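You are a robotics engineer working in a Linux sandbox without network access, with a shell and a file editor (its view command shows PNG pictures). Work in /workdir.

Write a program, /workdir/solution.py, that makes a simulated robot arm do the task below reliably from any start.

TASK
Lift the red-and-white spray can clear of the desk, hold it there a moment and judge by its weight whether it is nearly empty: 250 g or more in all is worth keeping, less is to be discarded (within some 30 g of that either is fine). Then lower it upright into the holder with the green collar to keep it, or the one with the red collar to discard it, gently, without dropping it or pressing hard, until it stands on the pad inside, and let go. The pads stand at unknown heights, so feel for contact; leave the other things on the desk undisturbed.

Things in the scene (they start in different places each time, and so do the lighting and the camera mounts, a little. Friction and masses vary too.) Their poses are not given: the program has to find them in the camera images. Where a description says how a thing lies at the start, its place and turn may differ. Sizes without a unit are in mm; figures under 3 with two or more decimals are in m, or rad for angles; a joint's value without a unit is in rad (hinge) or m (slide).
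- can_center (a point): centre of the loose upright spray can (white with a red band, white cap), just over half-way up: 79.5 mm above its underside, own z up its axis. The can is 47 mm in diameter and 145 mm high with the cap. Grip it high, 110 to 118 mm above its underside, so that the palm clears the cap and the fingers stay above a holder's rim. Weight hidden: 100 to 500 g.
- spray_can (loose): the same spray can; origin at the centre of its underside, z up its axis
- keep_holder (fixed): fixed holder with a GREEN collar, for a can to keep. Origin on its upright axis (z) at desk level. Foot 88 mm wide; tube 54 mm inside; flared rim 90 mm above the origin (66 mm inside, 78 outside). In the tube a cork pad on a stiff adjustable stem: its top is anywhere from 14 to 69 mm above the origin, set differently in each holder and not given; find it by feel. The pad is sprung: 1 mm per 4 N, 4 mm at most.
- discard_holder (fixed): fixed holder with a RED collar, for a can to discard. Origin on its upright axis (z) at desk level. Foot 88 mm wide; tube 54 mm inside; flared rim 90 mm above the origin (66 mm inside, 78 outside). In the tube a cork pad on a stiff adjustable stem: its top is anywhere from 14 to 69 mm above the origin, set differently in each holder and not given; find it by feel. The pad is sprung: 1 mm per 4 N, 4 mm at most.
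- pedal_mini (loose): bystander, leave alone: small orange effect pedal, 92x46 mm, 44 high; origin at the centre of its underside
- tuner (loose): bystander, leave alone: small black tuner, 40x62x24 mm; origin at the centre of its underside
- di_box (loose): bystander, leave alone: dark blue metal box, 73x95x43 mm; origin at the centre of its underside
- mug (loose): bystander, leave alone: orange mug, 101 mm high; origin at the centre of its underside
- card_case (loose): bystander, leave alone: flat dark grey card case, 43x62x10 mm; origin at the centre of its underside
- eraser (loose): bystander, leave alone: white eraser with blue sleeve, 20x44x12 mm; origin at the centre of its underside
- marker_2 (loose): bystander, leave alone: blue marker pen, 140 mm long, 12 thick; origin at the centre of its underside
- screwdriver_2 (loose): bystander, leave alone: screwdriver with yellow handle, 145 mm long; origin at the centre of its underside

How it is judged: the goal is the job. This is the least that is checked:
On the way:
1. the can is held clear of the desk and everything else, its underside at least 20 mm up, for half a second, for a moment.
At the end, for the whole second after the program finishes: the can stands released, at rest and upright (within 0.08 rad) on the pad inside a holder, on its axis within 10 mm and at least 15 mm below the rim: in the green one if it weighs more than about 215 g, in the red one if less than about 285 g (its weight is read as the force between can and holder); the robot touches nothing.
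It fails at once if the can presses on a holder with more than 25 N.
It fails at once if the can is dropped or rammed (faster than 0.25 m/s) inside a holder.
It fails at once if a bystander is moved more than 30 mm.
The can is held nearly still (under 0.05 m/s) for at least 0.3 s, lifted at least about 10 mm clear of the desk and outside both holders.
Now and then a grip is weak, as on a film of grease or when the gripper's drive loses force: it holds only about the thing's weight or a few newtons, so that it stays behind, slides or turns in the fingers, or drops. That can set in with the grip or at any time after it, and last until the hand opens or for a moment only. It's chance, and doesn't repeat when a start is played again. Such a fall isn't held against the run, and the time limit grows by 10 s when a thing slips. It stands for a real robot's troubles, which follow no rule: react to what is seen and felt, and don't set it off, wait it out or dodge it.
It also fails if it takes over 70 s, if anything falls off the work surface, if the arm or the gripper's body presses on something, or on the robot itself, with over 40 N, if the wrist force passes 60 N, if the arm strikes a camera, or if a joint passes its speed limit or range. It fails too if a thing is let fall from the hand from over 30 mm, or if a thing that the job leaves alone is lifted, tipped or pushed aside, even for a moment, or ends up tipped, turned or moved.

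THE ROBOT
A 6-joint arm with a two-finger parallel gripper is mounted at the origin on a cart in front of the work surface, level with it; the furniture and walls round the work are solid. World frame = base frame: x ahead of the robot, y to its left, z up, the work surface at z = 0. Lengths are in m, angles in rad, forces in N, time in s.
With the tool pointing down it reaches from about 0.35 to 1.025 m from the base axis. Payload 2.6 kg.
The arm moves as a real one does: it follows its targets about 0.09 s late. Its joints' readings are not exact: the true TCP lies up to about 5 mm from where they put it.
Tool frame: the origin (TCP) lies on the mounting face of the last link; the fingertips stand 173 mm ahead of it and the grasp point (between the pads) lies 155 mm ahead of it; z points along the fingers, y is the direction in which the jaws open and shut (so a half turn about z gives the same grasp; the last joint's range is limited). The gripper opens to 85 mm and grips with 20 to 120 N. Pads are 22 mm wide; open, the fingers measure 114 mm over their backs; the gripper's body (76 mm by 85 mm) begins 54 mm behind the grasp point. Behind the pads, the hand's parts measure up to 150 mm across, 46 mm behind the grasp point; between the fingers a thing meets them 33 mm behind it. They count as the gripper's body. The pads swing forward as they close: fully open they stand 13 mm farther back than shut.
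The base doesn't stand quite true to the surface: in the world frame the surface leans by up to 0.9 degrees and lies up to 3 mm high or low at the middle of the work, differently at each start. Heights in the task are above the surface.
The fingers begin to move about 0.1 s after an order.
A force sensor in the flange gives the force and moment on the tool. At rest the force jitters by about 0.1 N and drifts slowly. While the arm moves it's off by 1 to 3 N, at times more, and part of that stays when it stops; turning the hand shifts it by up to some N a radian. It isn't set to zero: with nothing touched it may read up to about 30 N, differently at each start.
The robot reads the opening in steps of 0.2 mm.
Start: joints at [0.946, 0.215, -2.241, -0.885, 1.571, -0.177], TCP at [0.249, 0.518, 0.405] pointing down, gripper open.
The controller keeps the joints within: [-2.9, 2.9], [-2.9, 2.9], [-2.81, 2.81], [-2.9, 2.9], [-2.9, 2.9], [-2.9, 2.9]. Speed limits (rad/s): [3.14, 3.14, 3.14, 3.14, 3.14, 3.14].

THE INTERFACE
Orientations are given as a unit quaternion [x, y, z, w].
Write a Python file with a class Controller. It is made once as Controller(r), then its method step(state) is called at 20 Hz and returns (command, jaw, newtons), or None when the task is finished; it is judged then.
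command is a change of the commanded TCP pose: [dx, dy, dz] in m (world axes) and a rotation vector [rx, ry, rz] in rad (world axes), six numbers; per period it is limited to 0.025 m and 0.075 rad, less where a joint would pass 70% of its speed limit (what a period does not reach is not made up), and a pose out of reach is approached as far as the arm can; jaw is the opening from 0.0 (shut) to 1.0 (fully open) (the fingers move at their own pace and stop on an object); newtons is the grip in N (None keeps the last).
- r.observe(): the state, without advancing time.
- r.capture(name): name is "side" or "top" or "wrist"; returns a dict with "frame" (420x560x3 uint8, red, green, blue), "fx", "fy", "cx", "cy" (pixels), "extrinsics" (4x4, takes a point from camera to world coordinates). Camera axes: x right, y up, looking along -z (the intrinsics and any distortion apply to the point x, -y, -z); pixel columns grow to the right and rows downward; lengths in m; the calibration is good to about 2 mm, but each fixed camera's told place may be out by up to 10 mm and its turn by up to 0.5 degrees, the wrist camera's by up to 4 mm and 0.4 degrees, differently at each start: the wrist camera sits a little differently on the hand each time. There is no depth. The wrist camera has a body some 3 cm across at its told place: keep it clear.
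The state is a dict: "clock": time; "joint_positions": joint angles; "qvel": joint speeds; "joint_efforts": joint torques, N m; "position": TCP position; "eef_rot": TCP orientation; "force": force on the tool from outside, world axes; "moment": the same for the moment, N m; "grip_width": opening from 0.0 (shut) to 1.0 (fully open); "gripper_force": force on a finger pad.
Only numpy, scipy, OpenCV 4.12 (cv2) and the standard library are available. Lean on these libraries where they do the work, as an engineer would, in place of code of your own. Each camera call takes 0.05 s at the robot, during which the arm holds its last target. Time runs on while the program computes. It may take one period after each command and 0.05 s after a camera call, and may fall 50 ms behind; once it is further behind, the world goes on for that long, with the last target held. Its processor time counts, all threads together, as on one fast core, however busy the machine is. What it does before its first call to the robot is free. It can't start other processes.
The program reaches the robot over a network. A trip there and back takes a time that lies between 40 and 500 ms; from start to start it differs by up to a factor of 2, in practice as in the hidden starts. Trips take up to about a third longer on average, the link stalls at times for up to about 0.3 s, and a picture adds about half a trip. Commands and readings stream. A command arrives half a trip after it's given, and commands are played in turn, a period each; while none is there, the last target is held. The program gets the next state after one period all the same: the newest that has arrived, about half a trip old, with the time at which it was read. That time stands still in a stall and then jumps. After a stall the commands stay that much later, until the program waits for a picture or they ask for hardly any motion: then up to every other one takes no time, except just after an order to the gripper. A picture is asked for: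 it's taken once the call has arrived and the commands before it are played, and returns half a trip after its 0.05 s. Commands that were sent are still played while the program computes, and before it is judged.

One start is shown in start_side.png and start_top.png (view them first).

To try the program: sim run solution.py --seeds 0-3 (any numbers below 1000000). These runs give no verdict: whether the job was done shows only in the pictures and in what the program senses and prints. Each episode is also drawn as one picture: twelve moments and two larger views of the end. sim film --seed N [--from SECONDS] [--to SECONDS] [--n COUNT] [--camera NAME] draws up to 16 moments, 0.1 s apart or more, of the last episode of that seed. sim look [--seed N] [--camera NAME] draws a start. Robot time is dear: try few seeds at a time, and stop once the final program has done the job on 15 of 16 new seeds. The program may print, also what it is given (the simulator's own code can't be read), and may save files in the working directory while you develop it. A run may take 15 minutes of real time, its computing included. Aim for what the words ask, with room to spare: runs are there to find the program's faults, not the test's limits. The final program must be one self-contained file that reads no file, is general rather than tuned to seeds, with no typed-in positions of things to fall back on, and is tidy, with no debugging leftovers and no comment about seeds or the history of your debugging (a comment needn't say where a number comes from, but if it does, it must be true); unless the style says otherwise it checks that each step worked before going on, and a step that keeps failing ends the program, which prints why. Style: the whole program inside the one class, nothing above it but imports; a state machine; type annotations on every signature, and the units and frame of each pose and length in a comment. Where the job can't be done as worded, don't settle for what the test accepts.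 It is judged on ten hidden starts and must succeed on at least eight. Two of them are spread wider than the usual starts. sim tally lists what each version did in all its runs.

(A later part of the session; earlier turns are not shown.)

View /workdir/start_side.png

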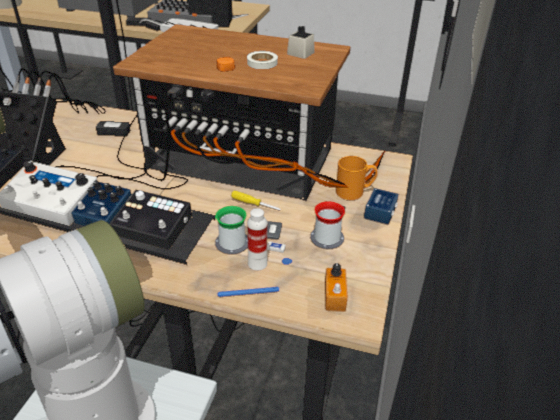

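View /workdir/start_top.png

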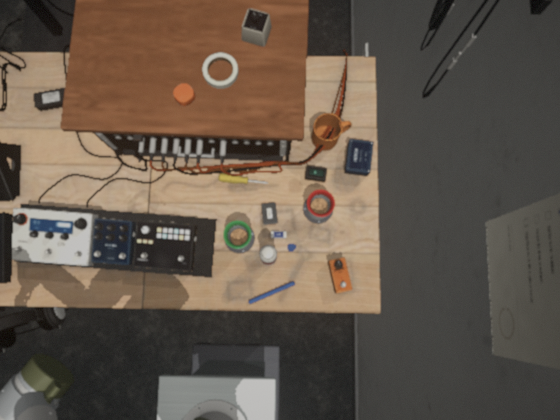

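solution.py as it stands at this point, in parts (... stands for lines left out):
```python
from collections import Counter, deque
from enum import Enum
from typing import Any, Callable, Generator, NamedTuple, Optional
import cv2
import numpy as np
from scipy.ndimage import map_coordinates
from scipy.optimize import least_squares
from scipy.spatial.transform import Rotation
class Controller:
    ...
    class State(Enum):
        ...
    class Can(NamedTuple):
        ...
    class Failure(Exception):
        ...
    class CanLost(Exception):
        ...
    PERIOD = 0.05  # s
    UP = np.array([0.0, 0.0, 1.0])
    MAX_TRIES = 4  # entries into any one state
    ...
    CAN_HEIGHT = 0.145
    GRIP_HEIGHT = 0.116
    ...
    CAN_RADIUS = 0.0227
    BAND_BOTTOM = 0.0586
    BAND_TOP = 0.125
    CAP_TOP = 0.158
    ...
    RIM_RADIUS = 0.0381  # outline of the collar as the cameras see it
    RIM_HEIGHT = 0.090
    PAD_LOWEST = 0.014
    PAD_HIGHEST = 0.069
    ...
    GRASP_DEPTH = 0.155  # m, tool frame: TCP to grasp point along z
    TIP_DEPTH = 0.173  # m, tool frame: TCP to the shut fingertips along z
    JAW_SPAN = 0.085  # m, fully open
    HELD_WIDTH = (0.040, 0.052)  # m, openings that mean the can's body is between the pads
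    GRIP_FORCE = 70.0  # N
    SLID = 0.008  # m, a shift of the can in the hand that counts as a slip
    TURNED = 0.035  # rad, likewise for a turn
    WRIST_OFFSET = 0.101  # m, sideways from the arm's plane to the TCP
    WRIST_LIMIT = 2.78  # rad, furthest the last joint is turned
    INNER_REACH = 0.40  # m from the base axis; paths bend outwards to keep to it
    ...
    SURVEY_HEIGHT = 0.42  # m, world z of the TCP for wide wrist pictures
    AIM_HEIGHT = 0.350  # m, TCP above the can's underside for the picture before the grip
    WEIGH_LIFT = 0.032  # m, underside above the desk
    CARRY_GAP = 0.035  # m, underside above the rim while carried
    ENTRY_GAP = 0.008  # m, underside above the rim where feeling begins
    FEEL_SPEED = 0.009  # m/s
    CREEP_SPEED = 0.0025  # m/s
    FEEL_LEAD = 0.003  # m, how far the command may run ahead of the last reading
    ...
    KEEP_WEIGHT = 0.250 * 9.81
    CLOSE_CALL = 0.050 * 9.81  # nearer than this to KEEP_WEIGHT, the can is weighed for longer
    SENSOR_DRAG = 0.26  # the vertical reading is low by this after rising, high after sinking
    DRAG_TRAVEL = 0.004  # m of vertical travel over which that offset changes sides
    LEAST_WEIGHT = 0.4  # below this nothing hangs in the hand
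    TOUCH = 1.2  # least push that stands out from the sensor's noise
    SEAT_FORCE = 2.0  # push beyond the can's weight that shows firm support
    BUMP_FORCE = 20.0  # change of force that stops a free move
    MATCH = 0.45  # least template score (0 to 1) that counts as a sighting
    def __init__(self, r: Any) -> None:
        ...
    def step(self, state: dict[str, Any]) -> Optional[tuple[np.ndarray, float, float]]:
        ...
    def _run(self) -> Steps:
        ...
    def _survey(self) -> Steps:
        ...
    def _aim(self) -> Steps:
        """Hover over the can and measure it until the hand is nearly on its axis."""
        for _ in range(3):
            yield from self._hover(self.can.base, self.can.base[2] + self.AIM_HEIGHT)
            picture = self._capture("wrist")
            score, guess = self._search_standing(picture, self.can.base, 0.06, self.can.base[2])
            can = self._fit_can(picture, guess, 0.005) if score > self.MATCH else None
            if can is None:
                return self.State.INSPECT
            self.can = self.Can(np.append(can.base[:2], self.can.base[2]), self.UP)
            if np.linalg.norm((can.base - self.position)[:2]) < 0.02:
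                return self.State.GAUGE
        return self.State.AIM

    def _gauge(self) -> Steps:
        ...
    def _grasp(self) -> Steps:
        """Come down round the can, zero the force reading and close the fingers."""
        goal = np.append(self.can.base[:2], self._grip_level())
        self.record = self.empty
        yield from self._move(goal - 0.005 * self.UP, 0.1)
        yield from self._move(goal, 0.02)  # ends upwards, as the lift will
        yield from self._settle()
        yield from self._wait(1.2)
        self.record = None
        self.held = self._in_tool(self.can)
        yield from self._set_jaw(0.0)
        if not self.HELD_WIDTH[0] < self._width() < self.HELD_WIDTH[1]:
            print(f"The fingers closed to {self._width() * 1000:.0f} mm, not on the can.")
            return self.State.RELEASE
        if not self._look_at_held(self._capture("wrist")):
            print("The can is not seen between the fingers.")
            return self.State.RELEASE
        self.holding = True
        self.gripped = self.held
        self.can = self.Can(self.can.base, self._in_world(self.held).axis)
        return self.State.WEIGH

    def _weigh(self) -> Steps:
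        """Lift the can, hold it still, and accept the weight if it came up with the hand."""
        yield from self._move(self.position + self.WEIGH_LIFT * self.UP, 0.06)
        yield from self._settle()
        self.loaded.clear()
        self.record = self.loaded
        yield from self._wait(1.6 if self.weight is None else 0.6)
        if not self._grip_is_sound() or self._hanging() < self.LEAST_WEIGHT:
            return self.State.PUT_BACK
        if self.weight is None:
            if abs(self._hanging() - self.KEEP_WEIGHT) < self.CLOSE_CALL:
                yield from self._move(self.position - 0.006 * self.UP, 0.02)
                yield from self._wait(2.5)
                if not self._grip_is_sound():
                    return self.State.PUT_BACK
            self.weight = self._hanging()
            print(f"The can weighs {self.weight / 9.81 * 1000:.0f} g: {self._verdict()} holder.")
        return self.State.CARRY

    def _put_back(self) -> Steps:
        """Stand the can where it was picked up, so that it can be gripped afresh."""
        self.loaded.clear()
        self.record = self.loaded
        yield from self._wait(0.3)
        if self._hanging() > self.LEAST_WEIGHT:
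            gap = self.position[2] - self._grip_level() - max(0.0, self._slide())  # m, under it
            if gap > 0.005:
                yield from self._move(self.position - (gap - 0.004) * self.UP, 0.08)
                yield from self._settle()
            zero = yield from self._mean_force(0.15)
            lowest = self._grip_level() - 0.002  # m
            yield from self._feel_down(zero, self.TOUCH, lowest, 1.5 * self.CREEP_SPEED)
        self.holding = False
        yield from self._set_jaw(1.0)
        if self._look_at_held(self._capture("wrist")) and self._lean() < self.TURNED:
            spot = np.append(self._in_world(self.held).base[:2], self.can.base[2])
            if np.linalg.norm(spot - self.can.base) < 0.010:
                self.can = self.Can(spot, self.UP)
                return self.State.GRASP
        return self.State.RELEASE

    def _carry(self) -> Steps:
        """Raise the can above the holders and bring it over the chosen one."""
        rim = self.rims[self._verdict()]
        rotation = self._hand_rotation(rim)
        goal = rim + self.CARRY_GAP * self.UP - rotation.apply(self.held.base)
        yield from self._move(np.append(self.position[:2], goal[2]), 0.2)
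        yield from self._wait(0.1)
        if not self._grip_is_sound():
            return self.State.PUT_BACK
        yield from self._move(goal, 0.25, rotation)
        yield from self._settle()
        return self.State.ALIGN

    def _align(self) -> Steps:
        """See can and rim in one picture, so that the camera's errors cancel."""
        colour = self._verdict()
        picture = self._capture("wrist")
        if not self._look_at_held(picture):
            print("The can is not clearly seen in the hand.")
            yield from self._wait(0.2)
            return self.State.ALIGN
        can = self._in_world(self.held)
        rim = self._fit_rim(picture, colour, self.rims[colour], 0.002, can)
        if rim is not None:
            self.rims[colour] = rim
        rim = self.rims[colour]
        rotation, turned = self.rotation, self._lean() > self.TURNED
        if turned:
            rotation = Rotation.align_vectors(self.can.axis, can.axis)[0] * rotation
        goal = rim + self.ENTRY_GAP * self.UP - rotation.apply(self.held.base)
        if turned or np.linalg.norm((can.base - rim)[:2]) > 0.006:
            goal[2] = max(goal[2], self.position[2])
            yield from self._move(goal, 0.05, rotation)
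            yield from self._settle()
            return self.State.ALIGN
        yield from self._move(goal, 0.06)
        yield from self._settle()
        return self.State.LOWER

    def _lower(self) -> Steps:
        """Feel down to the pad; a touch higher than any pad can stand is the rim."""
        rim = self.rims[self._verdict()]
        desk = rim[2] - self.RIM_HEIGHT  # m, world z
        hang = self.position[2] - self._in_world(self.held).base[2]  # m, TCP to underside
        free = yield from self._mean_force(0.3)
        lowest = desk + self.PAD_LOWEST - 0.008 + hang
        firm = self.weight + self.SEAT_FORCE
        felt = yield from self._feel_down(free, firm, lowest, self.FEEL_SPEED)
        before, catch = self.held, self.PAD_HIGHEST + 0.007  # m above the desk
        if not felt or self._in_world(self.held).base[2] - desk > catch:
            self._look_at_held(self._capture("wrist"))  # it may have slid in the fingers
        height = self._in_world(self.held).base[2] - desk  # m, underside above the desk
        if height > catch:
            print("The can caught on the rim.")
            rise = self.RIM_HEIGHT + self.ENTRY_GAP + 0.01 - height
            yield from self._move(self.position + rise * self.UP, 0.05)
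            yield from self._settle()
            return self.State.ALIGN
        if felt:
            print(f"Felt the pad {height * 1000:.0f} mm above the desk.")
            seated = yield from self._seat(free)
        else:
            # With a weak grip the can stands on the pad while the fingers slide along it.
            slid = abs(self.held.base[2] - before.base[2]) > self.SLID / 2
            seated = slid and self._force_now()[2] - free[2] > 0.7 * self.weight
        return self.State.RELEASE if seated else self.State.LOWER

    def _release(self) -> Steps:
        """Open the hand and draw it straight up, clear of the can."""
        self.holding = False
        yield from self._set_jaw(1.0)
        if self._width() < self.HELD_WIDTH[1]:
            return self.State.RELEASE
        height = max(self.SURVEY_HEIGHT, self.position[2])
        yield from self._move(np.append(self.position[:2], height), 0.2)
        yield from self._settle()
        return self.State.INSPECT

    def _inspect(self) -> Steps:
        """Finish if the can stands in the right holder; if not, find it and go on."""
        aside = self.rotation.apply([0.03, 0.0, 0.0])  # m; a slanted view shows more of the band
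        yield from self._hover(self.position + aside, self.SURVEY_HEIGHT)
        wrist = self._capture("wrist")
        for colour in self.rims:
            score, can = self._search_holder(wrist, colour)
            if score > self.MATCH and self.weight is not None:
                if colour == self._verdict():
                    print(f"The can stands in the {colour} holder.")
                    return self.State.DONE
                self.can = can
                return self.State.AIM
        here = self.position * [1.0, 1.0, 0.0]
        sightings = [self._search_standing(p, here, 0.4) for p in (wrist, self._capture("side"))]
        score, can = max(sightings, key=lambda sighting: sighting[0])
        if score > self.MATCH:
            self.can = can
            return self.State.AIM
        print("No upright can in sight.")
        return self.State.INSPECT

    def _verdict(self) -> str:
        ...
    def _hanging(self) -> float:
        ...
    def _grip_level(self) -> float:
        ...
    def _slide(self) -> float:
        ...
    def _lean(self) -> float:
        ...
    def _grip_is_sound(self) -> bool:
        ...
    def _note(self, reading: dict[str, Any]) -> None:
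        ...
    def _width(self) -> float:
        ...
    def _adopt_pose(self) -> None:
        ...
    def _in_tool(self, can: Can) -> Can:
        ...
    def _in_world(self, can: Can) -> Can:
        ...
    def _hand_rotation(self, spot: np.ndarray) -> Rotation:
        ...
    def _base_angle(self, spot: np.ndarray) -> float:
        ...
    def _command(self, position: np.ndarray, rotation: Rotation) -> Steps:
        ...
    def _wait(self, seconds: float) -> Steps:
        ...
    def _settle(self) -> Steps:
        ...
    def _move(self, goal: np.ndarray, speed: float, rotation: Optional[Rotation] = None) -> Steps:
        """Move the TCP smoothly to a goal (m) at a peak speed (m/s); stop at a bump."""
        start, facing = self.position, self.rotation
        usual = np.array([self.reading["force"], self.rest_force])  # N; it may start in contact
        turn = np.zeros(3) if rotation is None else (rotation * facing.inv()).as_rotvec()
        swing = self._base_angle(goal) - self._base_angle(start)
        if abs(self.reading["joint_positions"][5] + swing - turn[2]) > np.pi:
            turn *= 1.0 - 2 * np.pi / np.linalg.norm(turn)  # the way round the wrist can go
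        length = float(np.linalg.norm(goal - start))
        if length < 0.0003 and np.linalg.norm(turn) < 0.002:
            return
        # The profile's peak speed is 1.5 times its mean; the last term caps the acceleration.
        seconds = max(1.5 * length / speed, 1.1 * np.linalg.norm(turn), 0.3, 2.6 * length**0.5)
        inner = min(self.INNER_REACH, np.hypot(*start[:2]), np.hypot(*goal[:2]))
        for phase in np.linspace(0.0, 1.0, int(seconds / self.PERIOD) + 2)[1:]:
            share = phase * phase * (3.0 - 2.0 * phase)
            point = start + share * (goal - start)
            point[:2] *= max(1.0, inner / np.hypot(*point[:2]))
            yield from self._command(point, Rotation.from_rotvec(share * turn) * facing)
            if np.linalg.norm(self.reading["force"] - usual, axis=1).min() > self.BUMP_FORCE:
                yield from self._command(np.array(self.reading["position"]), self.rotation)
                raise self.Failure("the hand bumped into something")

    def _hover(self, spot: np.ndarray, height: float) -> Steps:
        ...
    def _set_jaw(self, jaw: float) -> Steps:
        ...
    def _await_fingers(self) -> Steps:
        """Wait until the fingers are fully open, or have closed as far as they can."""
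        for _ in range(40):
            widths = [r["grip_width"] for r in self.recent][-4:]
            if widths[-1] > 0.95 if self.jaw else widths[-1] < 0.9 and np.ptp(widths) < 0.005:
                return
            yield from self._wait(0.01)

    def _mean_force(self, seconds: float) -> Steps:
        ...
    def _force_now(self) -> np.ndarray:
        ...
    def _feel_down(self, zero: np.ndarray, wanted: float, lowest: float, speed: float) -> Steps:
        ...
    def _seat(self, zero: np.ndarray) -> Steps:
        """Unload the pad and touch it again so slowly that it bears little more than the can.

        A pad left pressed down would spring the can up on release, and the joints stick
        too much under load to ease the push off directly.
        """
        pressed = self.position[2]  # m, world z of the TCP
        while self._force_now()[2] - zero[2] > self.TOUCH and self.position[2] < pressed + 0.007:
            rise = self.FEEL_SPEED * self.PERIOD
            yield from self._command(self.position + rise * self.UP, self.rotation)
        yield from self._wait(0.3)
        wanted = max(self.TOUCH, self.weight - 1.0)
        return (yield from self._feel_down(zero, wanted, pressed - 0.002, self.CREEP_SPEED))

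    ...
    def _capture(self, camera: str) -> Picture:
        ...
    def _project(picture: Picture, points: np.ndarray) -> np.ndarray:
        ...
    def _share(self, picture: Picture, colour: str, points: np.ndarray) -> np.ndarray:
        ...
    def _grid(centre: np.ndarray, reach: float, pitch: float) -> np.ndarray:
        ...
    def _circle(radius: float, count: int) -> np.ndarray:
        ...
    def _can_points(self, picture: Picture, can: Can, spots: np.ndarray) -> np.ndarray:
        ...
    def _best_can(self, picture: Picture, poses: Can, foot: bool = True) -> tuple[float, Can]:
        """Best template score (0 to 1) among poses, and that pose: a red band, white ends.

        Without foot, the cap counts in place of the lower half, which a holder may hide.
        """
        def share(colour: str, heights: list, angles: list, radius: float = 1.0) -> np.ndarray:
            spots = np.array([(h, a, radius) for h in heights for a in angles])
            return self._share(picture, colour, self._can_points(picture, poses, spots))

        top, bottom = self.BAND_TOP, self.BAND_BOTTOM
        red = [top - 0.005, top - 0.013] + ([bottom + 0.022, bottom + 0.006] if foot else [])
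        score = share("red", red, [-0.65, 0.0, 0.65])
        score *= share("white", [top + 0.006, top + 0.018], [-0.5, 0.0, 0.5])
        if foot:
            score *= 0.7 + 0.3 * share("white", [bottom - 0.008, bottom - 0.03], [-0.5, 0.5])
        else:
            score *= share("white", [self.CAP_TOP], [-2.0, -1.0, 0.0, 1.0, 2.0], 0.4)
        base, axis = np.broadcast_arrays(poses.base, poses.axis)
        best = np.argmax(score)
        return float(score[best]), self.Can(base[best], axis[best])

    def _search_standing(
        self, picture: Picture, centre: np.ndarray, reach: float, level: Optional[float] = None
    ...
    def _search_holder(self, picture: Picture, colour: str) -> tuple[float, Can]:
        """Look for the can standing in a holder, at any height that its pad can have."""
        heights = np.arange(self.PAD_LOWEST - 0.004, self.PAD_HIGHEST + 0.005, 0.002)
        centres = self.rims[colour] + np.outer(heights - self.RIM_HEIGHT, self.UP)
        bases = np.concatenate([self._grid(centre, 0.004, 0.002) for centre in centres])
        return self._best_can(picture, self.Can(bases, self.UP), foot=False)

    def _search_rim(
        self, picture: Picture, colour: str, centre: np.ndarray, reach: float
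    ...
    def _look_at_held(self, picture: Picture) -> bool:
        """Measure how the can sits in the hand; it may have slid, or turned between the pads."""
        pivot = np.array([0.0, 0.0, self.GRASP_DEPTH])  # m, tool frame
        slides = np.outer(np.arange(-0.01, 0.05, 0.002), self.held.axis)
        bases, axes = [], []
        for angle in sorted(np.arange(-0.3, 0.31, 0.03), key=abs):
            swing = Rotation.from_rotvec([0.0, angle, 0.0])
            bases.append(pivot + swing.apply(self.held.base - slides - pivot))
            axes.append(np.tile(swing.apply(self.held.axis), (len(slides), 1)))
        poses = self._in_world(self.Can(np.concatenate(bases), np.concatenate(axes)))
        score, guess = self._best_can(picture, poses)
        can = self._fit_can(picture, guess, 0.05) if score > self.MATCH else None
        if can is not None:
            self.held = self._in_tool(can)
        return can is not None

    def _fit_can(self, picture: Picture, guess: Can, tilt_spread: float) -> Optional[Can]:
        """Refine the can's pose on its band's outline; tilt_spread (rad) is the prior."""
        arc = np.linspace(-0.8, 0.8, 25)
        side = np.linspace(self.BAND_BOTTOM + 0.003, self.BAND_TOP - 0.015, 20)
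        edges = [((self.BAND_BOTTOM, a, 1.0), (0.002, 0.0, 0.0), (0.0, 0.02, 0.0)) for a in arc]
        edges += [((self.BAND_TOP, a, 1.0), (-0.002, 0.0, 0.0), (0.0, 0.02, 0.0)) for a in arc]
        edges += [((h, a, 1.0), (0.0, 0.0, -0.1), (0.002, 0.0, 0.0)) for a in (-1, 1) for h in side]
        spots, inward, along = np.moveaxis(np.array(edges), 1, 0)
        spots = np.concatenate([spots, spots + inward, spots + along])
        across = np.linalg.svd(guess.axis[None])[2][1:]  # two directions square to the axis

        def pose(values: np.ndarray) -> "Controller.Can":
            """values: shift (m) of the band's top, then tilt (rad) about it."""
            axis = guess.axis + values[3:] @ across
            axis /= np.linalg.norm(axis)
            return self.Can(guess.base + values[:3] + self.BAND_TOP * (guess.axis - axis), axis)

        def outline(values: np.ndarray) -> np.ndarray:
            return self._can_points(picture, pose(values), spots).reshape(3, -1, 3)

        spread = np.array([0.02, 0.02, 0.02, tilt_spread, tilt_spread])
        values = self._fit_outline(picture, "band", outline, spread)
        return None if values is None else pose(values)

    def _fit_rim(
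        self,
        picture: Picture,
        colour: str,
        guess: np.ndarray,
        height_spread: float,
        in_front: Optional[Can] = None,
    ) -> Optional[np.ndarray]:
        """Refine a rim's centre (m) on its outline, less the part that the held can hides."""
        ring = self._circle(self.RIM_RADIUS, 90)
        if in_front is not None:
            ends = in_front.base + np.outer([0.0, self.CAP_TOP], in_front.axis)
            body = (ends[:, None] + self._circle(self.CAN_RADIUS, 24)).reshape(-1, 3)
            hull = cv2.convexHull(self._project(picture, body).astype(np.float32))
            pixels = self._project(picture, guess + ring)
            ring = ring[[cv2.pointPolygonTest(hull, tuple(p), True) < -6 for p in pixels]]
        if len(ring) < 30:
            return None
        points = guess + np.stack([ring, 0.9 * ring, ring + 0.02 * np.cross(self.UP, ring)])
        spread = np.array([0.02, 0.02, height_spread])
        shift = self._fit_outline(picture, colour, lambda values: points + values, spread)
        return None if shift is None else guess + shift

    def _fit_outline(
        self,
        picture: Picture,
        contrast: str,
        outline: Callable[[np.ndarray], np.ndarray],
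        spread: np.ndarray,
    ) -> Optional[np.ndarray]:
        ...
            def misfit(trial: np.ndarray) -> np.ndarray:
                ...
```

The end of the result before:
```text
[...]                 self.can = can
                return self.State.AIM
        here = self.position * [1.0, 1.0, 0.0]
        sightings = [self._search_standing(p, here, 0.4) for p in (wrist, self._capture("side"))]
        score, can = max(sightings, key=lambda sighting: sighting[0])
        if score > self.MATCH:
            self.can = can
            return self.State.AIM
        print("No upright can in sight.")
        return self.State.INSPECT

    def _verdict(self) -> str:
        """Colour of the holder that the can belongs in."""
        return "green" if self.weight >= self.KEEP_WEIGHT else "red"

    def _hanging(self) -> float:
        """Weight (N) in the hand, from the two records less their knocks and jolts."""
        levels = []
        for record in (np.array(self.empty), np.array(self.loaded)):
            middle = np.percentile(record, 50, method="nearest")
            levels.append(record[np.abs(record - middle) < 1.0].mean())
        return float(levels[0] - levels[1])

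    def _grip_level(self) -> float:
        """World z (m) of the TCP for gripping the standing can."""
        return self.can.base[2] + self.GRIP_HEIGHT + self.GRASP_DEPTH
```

```bash
cd /workdir; python3 - <<'E'
s=open('solution.py').read()
def rep(a,b):
    global s
    assert s.count(a)==1,a
    s=s.replace(a,b)
rep("lowest = desk + self.PAD_LOWEST - 0.008 + hang","lowest = desk + self.PAD_LOWEST - 0.014 + hang  # m, world z of the TCP")
rep("""        if self._hanging() > self.LEAST_WEIGHT:
            gap = self.position[2] - self._grip_level() - max(0.0, self._slide())  # m, under it
""","""        above_cap = self.position[2] - self.TIP_DEPTH > self.can.base[2] + self.CAN_HEIGHT
        if above_cap or self._hanging() > self.LEAST_WEIGHT:  # else it stands there already
            gap = self.position[2] - self._grip_level() - max(0.0, self._slide())  # m, under it
""")
rep("lowest = self._grip_level() - 0.002  # m","lowest = self._grip_level() - 0.002  # m, world z of the TCP")
rep("""        if not self._grip_is_sound() or self._hanging() < self.LEAST_WEIGHT:
            return self.State.PUT_BACK
""","""        if not self._grip_is_sound():
            return self.State.PUT_BACK
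        if self._hanging() < self.LEAST_WEIGHT:
            print("No weight hangs in the hand.")
            return self.State.PUT_BACK
""")
rep("""            if widths[-1] > 0.95 if self.jaw else widths[-1] < 0.9 and np.ptp(widths) < 0.005:
""","""            opened, closed = widths[-1] > 0.95, widths[-1] < 0.9 and np.ptp(widths) < 0.005
            if opened if self.jaw else closed:
""")
rep("""        before, catch = self.held, self.PAD_HIGHEST + 0.007  # m above the desk
""","""        before = self.held  # tool frame
        catch = self.PAD_HIGHEST + 0.007  # m above the desk
""")
rep("goal = np.append(self.can.base[:2], self._grip_level())","goal = np.append(self.can.base[:2], self._grip_level())  # m, TCP")
rep("self.CARRY_GAP * self.UP - rotation.apply(self.held.base)","self.CARRY_GAP * self.UP - rotation.apply(self.held.base)  # m, TCP")
rep("self.ENTRY_GAP * self.UP - rotation.apply(self.held.base)","self.ENTRY_GAP * self.UP - rotation.apply(self.held.base)  # m, TCP")
rep("+ 0.01 - height","+ 0.01 - height  # m")
rep("height = max(self.SURVEY_HEIGHT, self.position[2])","height = max(self.SURVEY_HEIGHT, self.position[2])  # m, world z of the TCP")
rep("here = self.position * [1.0, 1.0, 0.0]","here = self.position  # m")
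rep("base[:2], self.can.base[2])\n            if np.linalg.norm(spot","base[:2], self.can.base[2])  # m\n            if np.linalg.norm(spot")
rep("rise = self.FEEL_SPEED * self.PERIOD","rise = self.FEEL_SPEED * self.PERIOD  # m")
rep("length = float(np.linalg.norm(goal - start))","length = float(np.linalg.norm(goal - start))  # m")
rep("np.hypot(*goal[:2]))\n","np.hypot(*goal[:2]))  # m\n")
rep("np.arange(-0.01, 0.05, 0.002), self.held.axis)","np.arange(-0.01, 0.05, 0.002), self.held.axis)  # m, tool frame")
rep("tilt_spread, tilt_spread])","tilt_spread, tilt_spread])  # m and rad")
rep("0.02, height_spread])","0.02, height_spread])  # m")
rep("self.PAD_HIGHEST + 0.005, 0.002)","self.PAD_HIGHEST + 0.005, 0.002)  # m")
rep("np.arange(self.PAD_LOWEST - 0.004","np.arange(self.PAD_LOWEST - 0.008")
rep("    # Forces.\n","    # Forces: N.\n")
rep("        edges = [((self.BAND_BOTTOM","        # Each edge: its spot, a step from there into the band, and a step along the outline.\n        edges = [((self.BAND_BOTTOM")
rep("heights: list, angles: list, radius: float = 1.0) -> np.ndarray:","heights: list, angles: list, radius: float = 1.0) -> np.ndarray:")
open('solution.py','w').write(s)
E
awk 'length>100' solution.py; sed -n '405,$p' solution.py; sim run solution.py --seeds 1000-1007
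```

```text

    def _slide(self) -> float:
        """How far (m, tool z) the can has slid out of the hand since it was gripped."""
        return self.held.base[2] - self.gripped.base[2]

    def _lean(self) -> float:
        """Angle (rad) between the can's axis now and as it stood."""
        return float(np.linalg.norm(np.cross(self._in_world(self.held).axis, self.can.axis)))

    def _grip_is_sound(self) -> bool:
        """Whether the pads still press and the can is seen to sit as it was gripped."""
        if not self._look_at_held(self._capture("wrist")):
            print("The can is not seen in the hand.")
        elif self._slide() > self.SLID or self._lean() > self.TURNED:
            print(f"The can slid {self._slide() * 1000:.0f} mm and leans {self._lean():.2f} rad.")
        elif self.reading["gripper_force"] < 0.4 * self.GRIP_FORCE:
            print(f"The grip has fallen to {self.reading['gripper_force']:.0f} N.")
        else:
            return True
        return False

    # ------------------------------------------------------------ arm and hand

    def _note(self, reading: dict[str, Any]) -> None:
        """Take in a reading; one that a stalled link repeats is counted once."""
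        self.reading = reading
        if self.recent and reading["clock"] <= self.recent[-1]["clock"]:
            return
        rise = reading["position"][2] - self.recent[-1]["position"][2] if self.recent else 0.0
        self.drag += (np.sign(rise) - self.drag) * (1.0 - np.exp(-abs(rise) / self.DRAG_TRAVEL))
        self.recent.append(reading)
        if self.record is not None:
            self.record.append(reading["force"][2] + self.SENSOR_DRAG * self.drag)

    def _width(self) -> float:
        """Opening of the jaws, m."""
        return self.reading["grip_width"] * self.JAW_SPAN

    def _adopt_pose(self) -> None:
        """Take the pose of the resting arm as the commanded one."""
        self.rest_force = np.array(self.reading["force"])
        self.position = np.array(self.reading["position"])
        self.rotation = Rotation.from_quat(self.reading["eef_rot"])

    def _in_tool(self, can: Can) -> Can:
        """The can's pose taken from the world frame to the tool frame."""
        back = Rotation.from_quat(self.reading["eef_rot"]).inv()
        return self.Can(back.apply(can.base - self.reading["position"]), back.apply(can.axis))

    def _in_world(self, can: Can) -> Can:
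        """The can's pose taken from the tool frame to the world frame."""
        turn = Rotation.from_quat(self.reading["eef_rot"])
        return self.Can(turn.apply(can.base) + self.reading["position"], turn.apply(can.axis))

    def _hand_rotation(self, spot: np.ndarray) -> Rotation:
        """Tool pointing down over a spot, with the camera towards the robot if it can be.

        The hand's narrow side then faces the furniture behind the work.
        """
        yaw = max(-np.pi, self._base_angle(spot) - self.WRIST_LIMIT)
        return Rotation.from_euler("xz", [np.pi, yaw])

    def _base_angle(self, spot: np.ndarray) -> float:
        """Angle (rad) of the first joint with the tool pointing down over a spot."""
        return np.arctan2(spot[1], spot[0]) - np.arcsin(self.WRIST_OFFSET / np.hypot(*spot[:2]))

    def _command(self, position: np.ndarray, rotation: Rotation) -> Steps:
        """Spend one period commanding this TCP pose."""
        change = np.append(position - self.position, (rotation * self.rotation.inv()).as_rotvec())
        self.position, self.rotation = position, rotation
        yield change
        if self.holding and self._width() < self.HELD_WIDTH[0]:
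            raise self.CanLost

    def _wait(self, seconds: float) -> Steps:
        """Hold still until the readings have advanced by this long."""
        end = self.reading["clock"] + seconds
        while self.reading["clock"] < end:
            yield from self._command(self.position, self.rotation)

    def _settle(self) -> Steps:
        """Wait until the commands under way have been played and the arm is at rest."""
        yield from self._wait(0.4)
        for _ in range(30):
            if np.ptp([r["position"] for r in self.recent][-4:], axis=0).max() < 0.0003:
                break
            yield from self._wait(0.01)
        self._adopt_pose()

    def _move(self, goal: np.ndarray, speed: float, rotation: Optional[Rotation] = None) -> Steps:
        """Move the TCP smoothly to a goal (m) at a peak speed (m/s); stop at a bump."""
        start, facing = self.position, self.rotation
        usual = np.array([self.reading["force"], self.rest_force])  # N; it may start in contact
        turn = np.zeros(3) if rotation is None else (rotation * facing.inv()).as_rotvec()
        swing = self._base_angle(goal) - self._base_angle(start)
        if abs(self.reading["joint_positions"][5] + swing - turn[2]) > np.pi:
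            turn *= 1.0 - 2 * np.pi / np.linalg.norm(turn)  # the way round the wrist can go
        length = float(np.linalg.norm(goal - start))  # m
        if length < 0.0003 and np.linalg.norm(turn) < 0.002:
            return
        # The profile's peak speed is 1.5 times its mean; the last term caps the acceleration.
        seconds = max(1.5 * length / speed, 1.1 * np.linalg.norm(turn), 0.3, 2.6 * length**0.5)
        inner = min(self.INNER_REACH, np.hypot(*start[:2]), np.hypot(*goal[:2]))  # m
        for phase in np.linspace(0.0, 1.0, int(seconds / self.PERIOD) + 2)[1:]:
            share = phase * phase * (3.0 - 2.0 * phase)
            point = start + share * (goal - start)
            point[:2] *= max(1.0, inner / np.hypot(*point[:2]))
            yield from self._command(point, Rotation.from_rotvec(share * turn) * facing)
            if np.linalg.norm(self.reading["force"] - usual, axis=1).min() > self.BUMP_FORCE:
                yield from self._command(np.array(self.reading["position"]), self.rotation)
                raise self.Failure("the hand bumped into something")

    def _hover(self, spot: np.ndarray, height: float) -> Steps:
        """Bring the TCP to rest over a spot at a world height (m), rising before it travels."""
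        if self.position[2] < self.AIM_HEIGHT - 0.02:
            yield from self._move(np.append(self.position[:2], height), 0.2)
        yield from self._move(np.append(spot[:2], height), 0.4, self._hand_rotation(spot))
        yield from self._settle()

    def _set_jaw(self, jaw: float) -> Steps:
        """Open or close the fingers and wait until they have stopped."""
        self.jaw = jaw
        yield from self._wait(0.5)
        yield from self._await_fingers()

    def _await_fingers(self) -> Steps:
        """Wait until the fingers are fully open, or have closed as far as they can."""
        for _ in range(40):
            widths = [r["grip_width"] for r in self.recent][-4:]
            opened, closed = widths[-1] > 0.95, widths[-1] < 0.9 and np.ptp(widths) < 0.005
            if opened if self.jaw else closed:
                return
            yield from self._wait(0.01)

    def _mean_force(self, seconds: float) -> Steps:
        """Hold still and return the mean force reading (N)."""
        samples = []
        while len(samples) < seconds / self.PERIOD:
            yield from self._wait(0.01)
            samples.append(self.reading["force"])
        return np.mean(samples, axis=0)

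    def _force_now(self) -> np.ndarray:
        """Mean of the two newest force readings (N)."""
        return np.mean([r["force"] for r in self.recent][-2:], axis=0)

    def _feel_down(self, zero: np.ndarray, wanted: float, lowest: float, speed: float) -> Steps:
        """Sink at a speed (m/s), giving way sideways, until pushed up with the wanted force.

        zero is the reading (N) that counts as no push. Returns whether the push was still
        there at rest. False: the TCP reached the world height lowest (m), or what it
        touched kept giving way.
        """
        untouched = self.position[2]  # m, world z of the TCP when last nothing was felt
        while self.position[2] > max(lowest, untouched - 0.007):
            force = self._force_now() - zero
            if force[2] < self.TOUCH:
                untouched = self.position[2]
            if force[2] > wanted:
                yield from self._wait(0.25)
                if (yield from self._mean_force(0.15))[2] - zero[2] > 0.85 * wanted:
                    return True
                continue
            change = np.zeros(3)  # m
            sideways = np.linalg.norm(force[:2])
            if sideways > 1.5:
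                change[:2] = force[:2] / sideways * min(0.0002, 0.00005 * (sideways - 1.5))
            if self.reading["position"][2] - self.position[2] < self.FEEL_LEAD:
                change[2] = -self.PERIOD * (self.CREEP_SPEED if force[2] > self.TOUCH else speed)
            yield from self._command(self.position + change, self.rotation)
        yield from self._wait(0.4)
        return False

    def _seat(self, zero: np.ndarray) -> Steps:
        """Unload the pad and touch it again so slowly that it bears little more than the can.

        A pad left pressed down would spring the can up on release, and the joints stick
        too much under load to ease the push off directly.
        """
        pressed = self.position[2]  # m, world z of the TCP
        while self._force_now()[2] - zero[2] > self.TOUCH and self.position[2] < pressed + 0.007:
            rise = self.FEEL_SPEED * self.PERIOD  # m
            yield from self._command(self.position + rise * self.UP, self.rotation)
        yield from self._wait(0.3)
        wanted = max(self.TOUCH, self.weight - 1.0)
        return (yield from self._feel_down(zero, wanted, pressed - 0.002, self.CREEP_SPEED))

    # ------------------------------------------------------------------ vision

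    def _capture(self, camera: str) -> Picture:
        """Take a picture and add its colour maps: contrasts for edges, 0 to 1 for templates."""
        picture = dict(self.robot.capture(camera))
        self._note(self.robot.observe())
        frame = cv2.GaussianBlur(picture["frame"].astype(np.float32), (0, 0), 0.7)
        r, g, b = cv2.split(frame)
        high, low = np.maximum(np.maximum(r, g), b), np.minimum(np.minimum(r, g), b)
        red = np.clip(np.minimum(r - g, r - 2 * g + b), 0, None)  # wood and orange cancel out
        green = np.clip(g - np.maximum(r, b), 0, None)
        over_lettering = cv2.getStructuringElement(cv2.MORPH_ELLIPSE, (5, 5))
        band = cv2.morphologyEx(red, cv2.MORPH_CLOSE, over_lettering)
        picture["contrast"] = {"red": red, "green": green, "band": band}
        picture["is"] = {
            "red": np.clip((band - (g - b).clip(0) / 2 - 4) / (high + 15) / 0.12, 0, 1),
            "green": np.clip((green / (high + 15) - 0.06) / 0.12, 0, 1),
            "white": np.clip((0.34 - (high - low) / (high + 1)) / 0.12, 0, 1)
            * np.clip((high - 40) / 30, 0, 1),
        }
        return picture

    @staticmethod
    def _project(picture: Picture, points: np.ndarray) -> np.ndarray:
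        """Pixels (column, row) of world points (m)."""
        pose = picture["extrinsics"]
        local = (points - pose[:3, 3]) @ pose[:3, :3]  # m, camera frame
        depth = np.maximum(-local[..., 2:], 1e-3)
        focal, centre = [picture["fx"], -picture["fy"]], [picture["cx"], picture["cy"]]
        return local[..., :2] / depth * focal + centre

    def _share(self, picture: Picture, colour: str, points: np.ndarray) -> np.ndarray:
        """For each set of world points (sets, points, 3), the share seen in this colour."""
        pixels = self._project(picture, points).astype(np.float32)
        image = picture["is"][colour]
        parts = np.array_split(pixels, len(pixels) // 30000 + 1)  # remap limits the map's size
        return np.concatenate([cv2.remap(image, p, None, cv2.INTER_LINEAR) for p in parts]).mean(1)

    @staticmethod
    def _grid(centre: np.ndarray, reach: float, pitch: float) -> np.ndarray:
        """Points (m) of a level square grid round a centre."""
        steps = np.arange(-reach, reach + pitch / 2, pitch)
        return centre + np.stack(np.meshgrid(steps, steps, [0.0]), axis=-1).reshape(-1, 3)

    @staticmethod
    def _circle(radius: float, count: int) -> np.ndarray:
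        """Points (m) of a level circle round the origin."""
        angles = np.linspace(0.0, 2 * np.pi, count, endpoint=False)
        return radius * np.column_stack([np.cos(angles), np.sin(angles), np.zeros(count)])

    def _can_points(self, picture: Picture, can: Can, spots: np.ndarray) -> np.ndarray:
        """World points (poses, spots, 3) on the can, for one pose or an array of poses.

        A spot is (height in m, angle round the can, distance from the axis in can radii);
        angle 0 faces the camera and -1 and 1 are the two edges of the silhouette.
        """
        base, axis = np.broadcast_arrays(np.atleast_2d(can.base), np.atleast_2d(can.axis))
        view = picture["extrinsics"][:3, 3] - base
        view -= axis * np.sum(view * axis, axis=1, keepdims=True)
        distance = np.maximum(np.linalg.norm(view, axis=1, keepdims=True), 1e-6)
        front = view / distance
        angle = np.arccos(np.minimum(self.CAN_RADIUS / distance, 1.0)) * spots[:, 1]
        radius = self.CAN_RADIUS * spots[:, 2]
        local = np.broadcast_arrays(radius * np.cos(angle), radius * np.sin(angle), spots[:, 0])
        frames = np.stack([front, np.cross(axis, front), axis], axis=1)
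        return base[:, None] + np.stack(local, axis=-1) @ frames

    def _best_can(self, picture: Picture, poses: Can, foot: bool = True) -> tuple[float, Can]:
        """Best template score (0 to 1) among poses, and that pose: a red band, white ends.

        Without foot, the cap counts in place of the lower half, which a holder may hide.
        """
        def share(colour: str, heights: list, angles: list, radius: float = 1.0) -> np.ndarray:
            spots = np.array([(h, a, radius) for h in heights for a in angles])
            return self._share(picture, colour, self._can_points(picture, poses, spots))

        top, bottom = self.BAND_TOP, self.BAND_BOTTOM
        red = [top - 0.005, top - 0.013] + ([bottom + 0.022, bottom + 0.006] if foot else [])
        score = share("red", red, [-0.65, 0.0, 0.65])
        score *= share("white", [top + 0.006, top + 0.018], [-0.5, 0.0, 0.5])
        if foot:
            score *= 0.7 + 0.3 * share("white", [bottom - 0.008, bottom - 0.03], [-0.5, 0.5])
        else:
            score *= share("white", [self.CAP_TOP], [-2.0, -1.0, 0.0, 1.0, 2.0], 0.4)
        base, axis = np.broadcast_arrays(poses.base, poses.axis)
        best = np.argmax(score)
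        return float(score[best]), self.Can(base[best], axis[best])

    def _search_standing(
        self, picture: Picture, centre: np.ndarray, reach: float, level: Optional[float] = None
    ) -> tuple[float, Can]:
        """Look for the upright can within reach (m) of a point, by default on the desk."""
        on_desk = level is None
        if on_desk:
            level = np.mean([rim[2] for rim in self.rims.values()]) - self.RIM_HEIGHT
        bases = self._grid(np.append(centre[:2], level), reach, 0.004)
        if on_desk:
            for rim in self.rims.values():
                bases = bases[np.linalg.norm((bases - rim)[:, :2], axis=1) > 0.055]
        _, rough = self._best_can(picture, self.Can(bases, self.UP))
        return self._best_can(picture, self.Can(self._grid(rough.base, 0.006, 0.001), self.UP))

    def _search_holder(self, picture: Picture, colour: str) -> tuple[float, Can]:
        """Look for the can standing in a holder, at any height that its pad can have."""
        heights = np.arange(self.PAD_LOWEST - 0.008, self.PAD_HIGHEST + 0.005, 0.002)  # m
        centres = self.rims[colour] + np.outer(heights - self.RIM_HEIGHT, self.UP)
        bases = np.concatenate([self._grid(centre, 0.004, 0.002) for centre in centres])
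        return self._best_can(picture, self.Can(bases, self.UP), foot=False)

    def _search_rim(
        self, picture: Picture, colour: str, centre: np.ndarray, reach: float
    ) -> np.ndarray:
        """Centre (m) of the ring of this colour within reach (m) of a point."""
        middle = np.append(centre[:2], self.RIM_HEIGHT)
        centres = self._grid(middle, reach, 0.005 if reach > 0.1 else 0.002)[:, None]
        score = self._share(picture, colour, centres + self._circle(self.RIM_RADIUS - 0.004, 16))
        for radius in (0.012, self.RIM_RADIUS + 0.008):
            score -= self._share(picture, colour, centres + self._circle(radius, 8))
        if score.max() < self.MATCH:
            raise self.Failure(f"no {colour} collar in sight")
        return centres[np.argmax(score), 0]

    def _look_at_held(self, picture: Picture) -> bool:
        """Measure how the can sits in the hand; it may have slid, or turned between the pads."""
        pivot = np.array([0.0, 0.0, self.GRASP_DEPTH])  # m, tool frame
        slides = np.outer(np.arange(-0.01, 0.05, 0.002), self.held.axis)  # m, tool frame
        bases, axes = [], []
        for angle in sorted(np.arange(-0.3, 0.31, 0.03), key=abs):
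            swing = Rotation.from_rotvec([0.0, angle, 0.0])
            bases.append(pivot + swing.apply(self.held.base - slides - pivot))
            axes.append(np.tile(swing.apply(self.held.axis), (len(slides), 1)))
        poses = self._in_world(self.Can(np.concatenate(bases), np.concatenate(axes)))
        score, guess = self._best_can(picture, poses)
        can = self._fit_can(picture, guess, 0.05) if score > self.MATCH else None
        if can is not None:
            self.held = self._in_tool(can)
        return can is not None

    def _fit_can(self, picture: Picture, guess: Can, tilt_spread: float) -> Optional[Can]:
        """Refine the can's pose on its band's outline; tilt_spread (rad) is the prior."""
        arc = np.linspace(-0.8, 0.8, 25)
        side = np.linspace(self.BAND_BOTTOM + 0.003, self.BAND_TOP - 0.015, 20)
        # Each edge: its spot, a step from there into the band, and a step along the outline.
        edges = [((self.BAND_BOTTOM, a, 1.0), (0.002, 0.0, 0.0), (0.0, 0.02, 0.0)) for a in arc]
        edges += [((self.BAND_TOP, a, 1.0), (-0.002, 0.0, 0.0), (0.0, 0.02, 0.0)) for a in arc]
        edges += [((h, a, 1.0), (0.0, 0.0, -0.1), (0.002, 0.0, 0.0)) for a in (-1, 1) for h in side]
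        spots, inward, along = np.moveaxis(np.array(edges), 1, 0)
        spots = np.concatenate([spots, spots + inward, spots + along])
        across = np.linalg.svd(guess.axis[None])[2][1:]  # two directions square to the axis

        def pose(values: np.ndarray) -> "Controller.Can":
            """values: shift (m) of the band's top, then tilt (rad) about it."""
            axis = guess.axis + values[3:] @ across
            axis /= np.linalg.norm(axis)
            return self.Can(guess.base + values[:3] + self.BAND_TOP * (guess.axis - axis), axis)

        def outline(values: np.ndarray) -> np.ndarray:
            return self._can_points(picture, pose(values), spots).reshape(3, -1, 3)

        spread = np.array([0.02, 0.02, 0.02, tilt_spread, tilt_spread])  # m and rad
        values = self._fit_outline(picture, "band", outline, spread)
        return None if values is None else pose(values)

    def _fit_rim(
        self,
        picture: Picture,
        colour: str,
        guess: np.ndarray,
        height_spread: float,
        in_front: Optional[Can] = None,
    ) -> Optional[np.ndarray]:
        """Refine a rim's centre (m) on its outline, less the part that the held can hides."""
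        ring = self._circle(self.RIM_RADIUS, 90)
        if in_front is not None:
            ends = in_front.base + np.outer([0.0, self.CAP_TOP], in_front.axis)
            body = (ends[:, None] + self._circle(self.CAN_RADIUS, 24)).reshape(-1, 3)
            hull = cv2.convexHull(self._project(picture, body).astype(np.float32))
            pixels = self._project(picture, guess + ring)
            ring = ring[[cv2.pointPolygonTest(hull, tuple(p), True) < -6 for p in pixels]]
        if len(ring) < 30:
            return None
        points = guess + np.stack([ring, 0.9 * ring, ring + 0.02 * np.cross(self.UP, ring)])
        spread = np.array([0.02, 0.02, height_spread])  # m
        shift = self._fit_outline(picture, colour, lambda values: points + values, spread)
        return None if shift is None else guess + shift

    def _fit_outline(
        self,
        picture: Picture,
        contrast: str,
        outline: Callable[[np.ndarray], np.ndarray],
        spread: np.ndarray,
    ) -> Optional[np.ndarray]:
        """Fit a model's outline to colour edges; None if too little of it finds an edge.

        outline(values) gives world points (3, n, 3): on the outline, just inside it and just
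        further along it. The values start at zero, with standard deviations spread.
        """
        values = np.zeros(len(spread))
        for window in (8.0, 5.0, 3.0, 2.0):  # pixels searched on either side
            on, inside, along = self._project(picture, outline(values))
            normals = (along - on)[:, ::-1] * [1.0, -1.0]
            normals /= np.linalg.norm(normals, axis=1, keepdims=True) + 1e-9
            normals *= np.sign(np.sum((on - inside) * normals, axis=1, keepdims=True))
            offsets = np.arange(-window, window + 0.01, 0.25)
            probes = on[:, None] + offsets[:, None] * normals[:, None]
            profiles = map_coordinates(picture["contrast"][contrast], probes.T[::-1], order=1).T
            falls = profiles[:, :-6] - profiles[:, 6:]  # over 1.5 pixels
            strongest = falls.max(axis=1, keepdims=True)
            peaks = np.clip(falls - 0.7 * strongest, 0.0, None)
            shifts = peaks @ offsets[3:-3] / (peaks.sum(axis=1) + 1e-9)
            edges = on + shifts[:, None] * normals
            found = strongest[:, 0] > max(5.0, 0.3 * np.median(strongest))

            def misfit(trial: np.ndarray) -> np.ndarray:
                gaps = np.sum((self._project(picture, outline(trial)[0]) - edges) * normals, axis=1)
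                knee = window / 6  # pixels; larger gaps count for less and less
                return np.append(knee * np.arcsinh(gaps[found] / knee), trial / spread)

            fit = least_squares(misfit, values, x_scale=spread, max_nfev=12)
            values = fit.x
        close = np.sum(np.abs(fit.fun[: -len(spread)]) < 0.6)  # within about a pixel
        return values if close > 0.55 * len(on) else None
seed 1000: ran (44.06 s, 0.68 s of it while the program computed)
  peaks (forces smoothed over 0.04 s; joint_speed as a share of its limit): {'wrist_N': 10.13, 'joint_speed': 0.29}
  printed:
    The can weighs 241 g: red holder.
    Felt the pad 56 mm above the desk.
    The can stands in the red holder.
seed 1001: ran (45.07 s, 0.6 s of it while the program computed)
  peaks (forces smoothed over 0.04 s; joint_speed as a share of its limit): {'wrist_N': 11.27, 'joint_speed': 0.29}
  printed:
    The can weighs 162 g: red holder.
    Felt the pad 19 mm above the desk.
    The can stands in the red holder.
seed 1002: ran (39.87 s, 0.69 s of it while the program computed)
  peaks (forces smoothed over 0.04 s; joint_speed as a share of its limit): {'wrist_N': 9.21, 'joint_speed': 0.29}
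  printed:
    The can weighs 150 g: red holder.
    Felt the pad 63 mm above the desk.
    The can stands in the red holder.
seed 1003: ran (43.04 s, 0.46 s of it while the program computed)
  peaks (forces smoothed over 0.04 s; joint_speed as a share of its limit): {'wrist_N': 10.56, 'joint_speed': 0.28}
  printed:
    The can weighs 167 g: red holder.
    Felt the pad 24 mm above the desk.
    The can stands in the red holder.
seed 1004: ran (42.57 s, 0.95 s of it while the program computed)
  peaks (forces smoothed over 0.04 s; joint_speed as a share of its limit): {'wrist_N': 11.0, 'joint_speed': 0.3}
  printed:
    The can weighs 475 g: green holder.
    Felt the pad 55 mm above the desk.
    The can stands in the green holder.
seed 1005: ran (44.72 s, 0.82 s of it while the program computed)
  peaks (forces smoothed over 0.04 s; joint_speed as a share of its limit): {'wrist_N': 10.87, 'joint_speed': 0.29}
  printed:
    The can weighs 487 g: green holder.
    Felt the pad 27 mm above the desk.
    The can stands in the green holder.
seed 1006: ran (39.83 s, 0.92 s of it while the program computed)
  peaks (forces smoothed over 0.04 s; joint_speed as a share of its limit): {'wrist_N': 8.58, 'joint_speed': 0.28}
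  printed:
    The can weighs 98 g: red holder.
    Felt the pad 55 mm above the desk.
    The can stands in the red holder.
seed 1007: ran (46.29 s, 0.53 s of it while the program computed)
  peaks (forces smoothed over 0.04 s; joint_speed as a share of its limit): {'wrist_N': 9.59, 'joint_speed': 0.29}
  printed:
    The can weighs 454 g: green holder.
    Felt the pad 8 mm above the desk.
    The can stands in the green holder.
seed 1000 drawn, picture: /workdir/pics/film_49_1000.png
seed 1001 drawn, picture: /workdir/pics/film_49_1001.png
seed 1002 drawn, picture: /workdir/pics/film_49_1002.png
seed 1003 drawn, picture: /workdir/pics/film_49_1003.png
seed 1004 drawn, picture: /workdir/pics/film_49_1004.png
seed 1005 drawn, picture: /workdir/pics/film_49_1005.png
seed 1006 drawn, picture: /workdir/pics/film_49_1006.png
seed 1007 drawn, picture: /workdir/pics/film_49_1007.png
8 run
```

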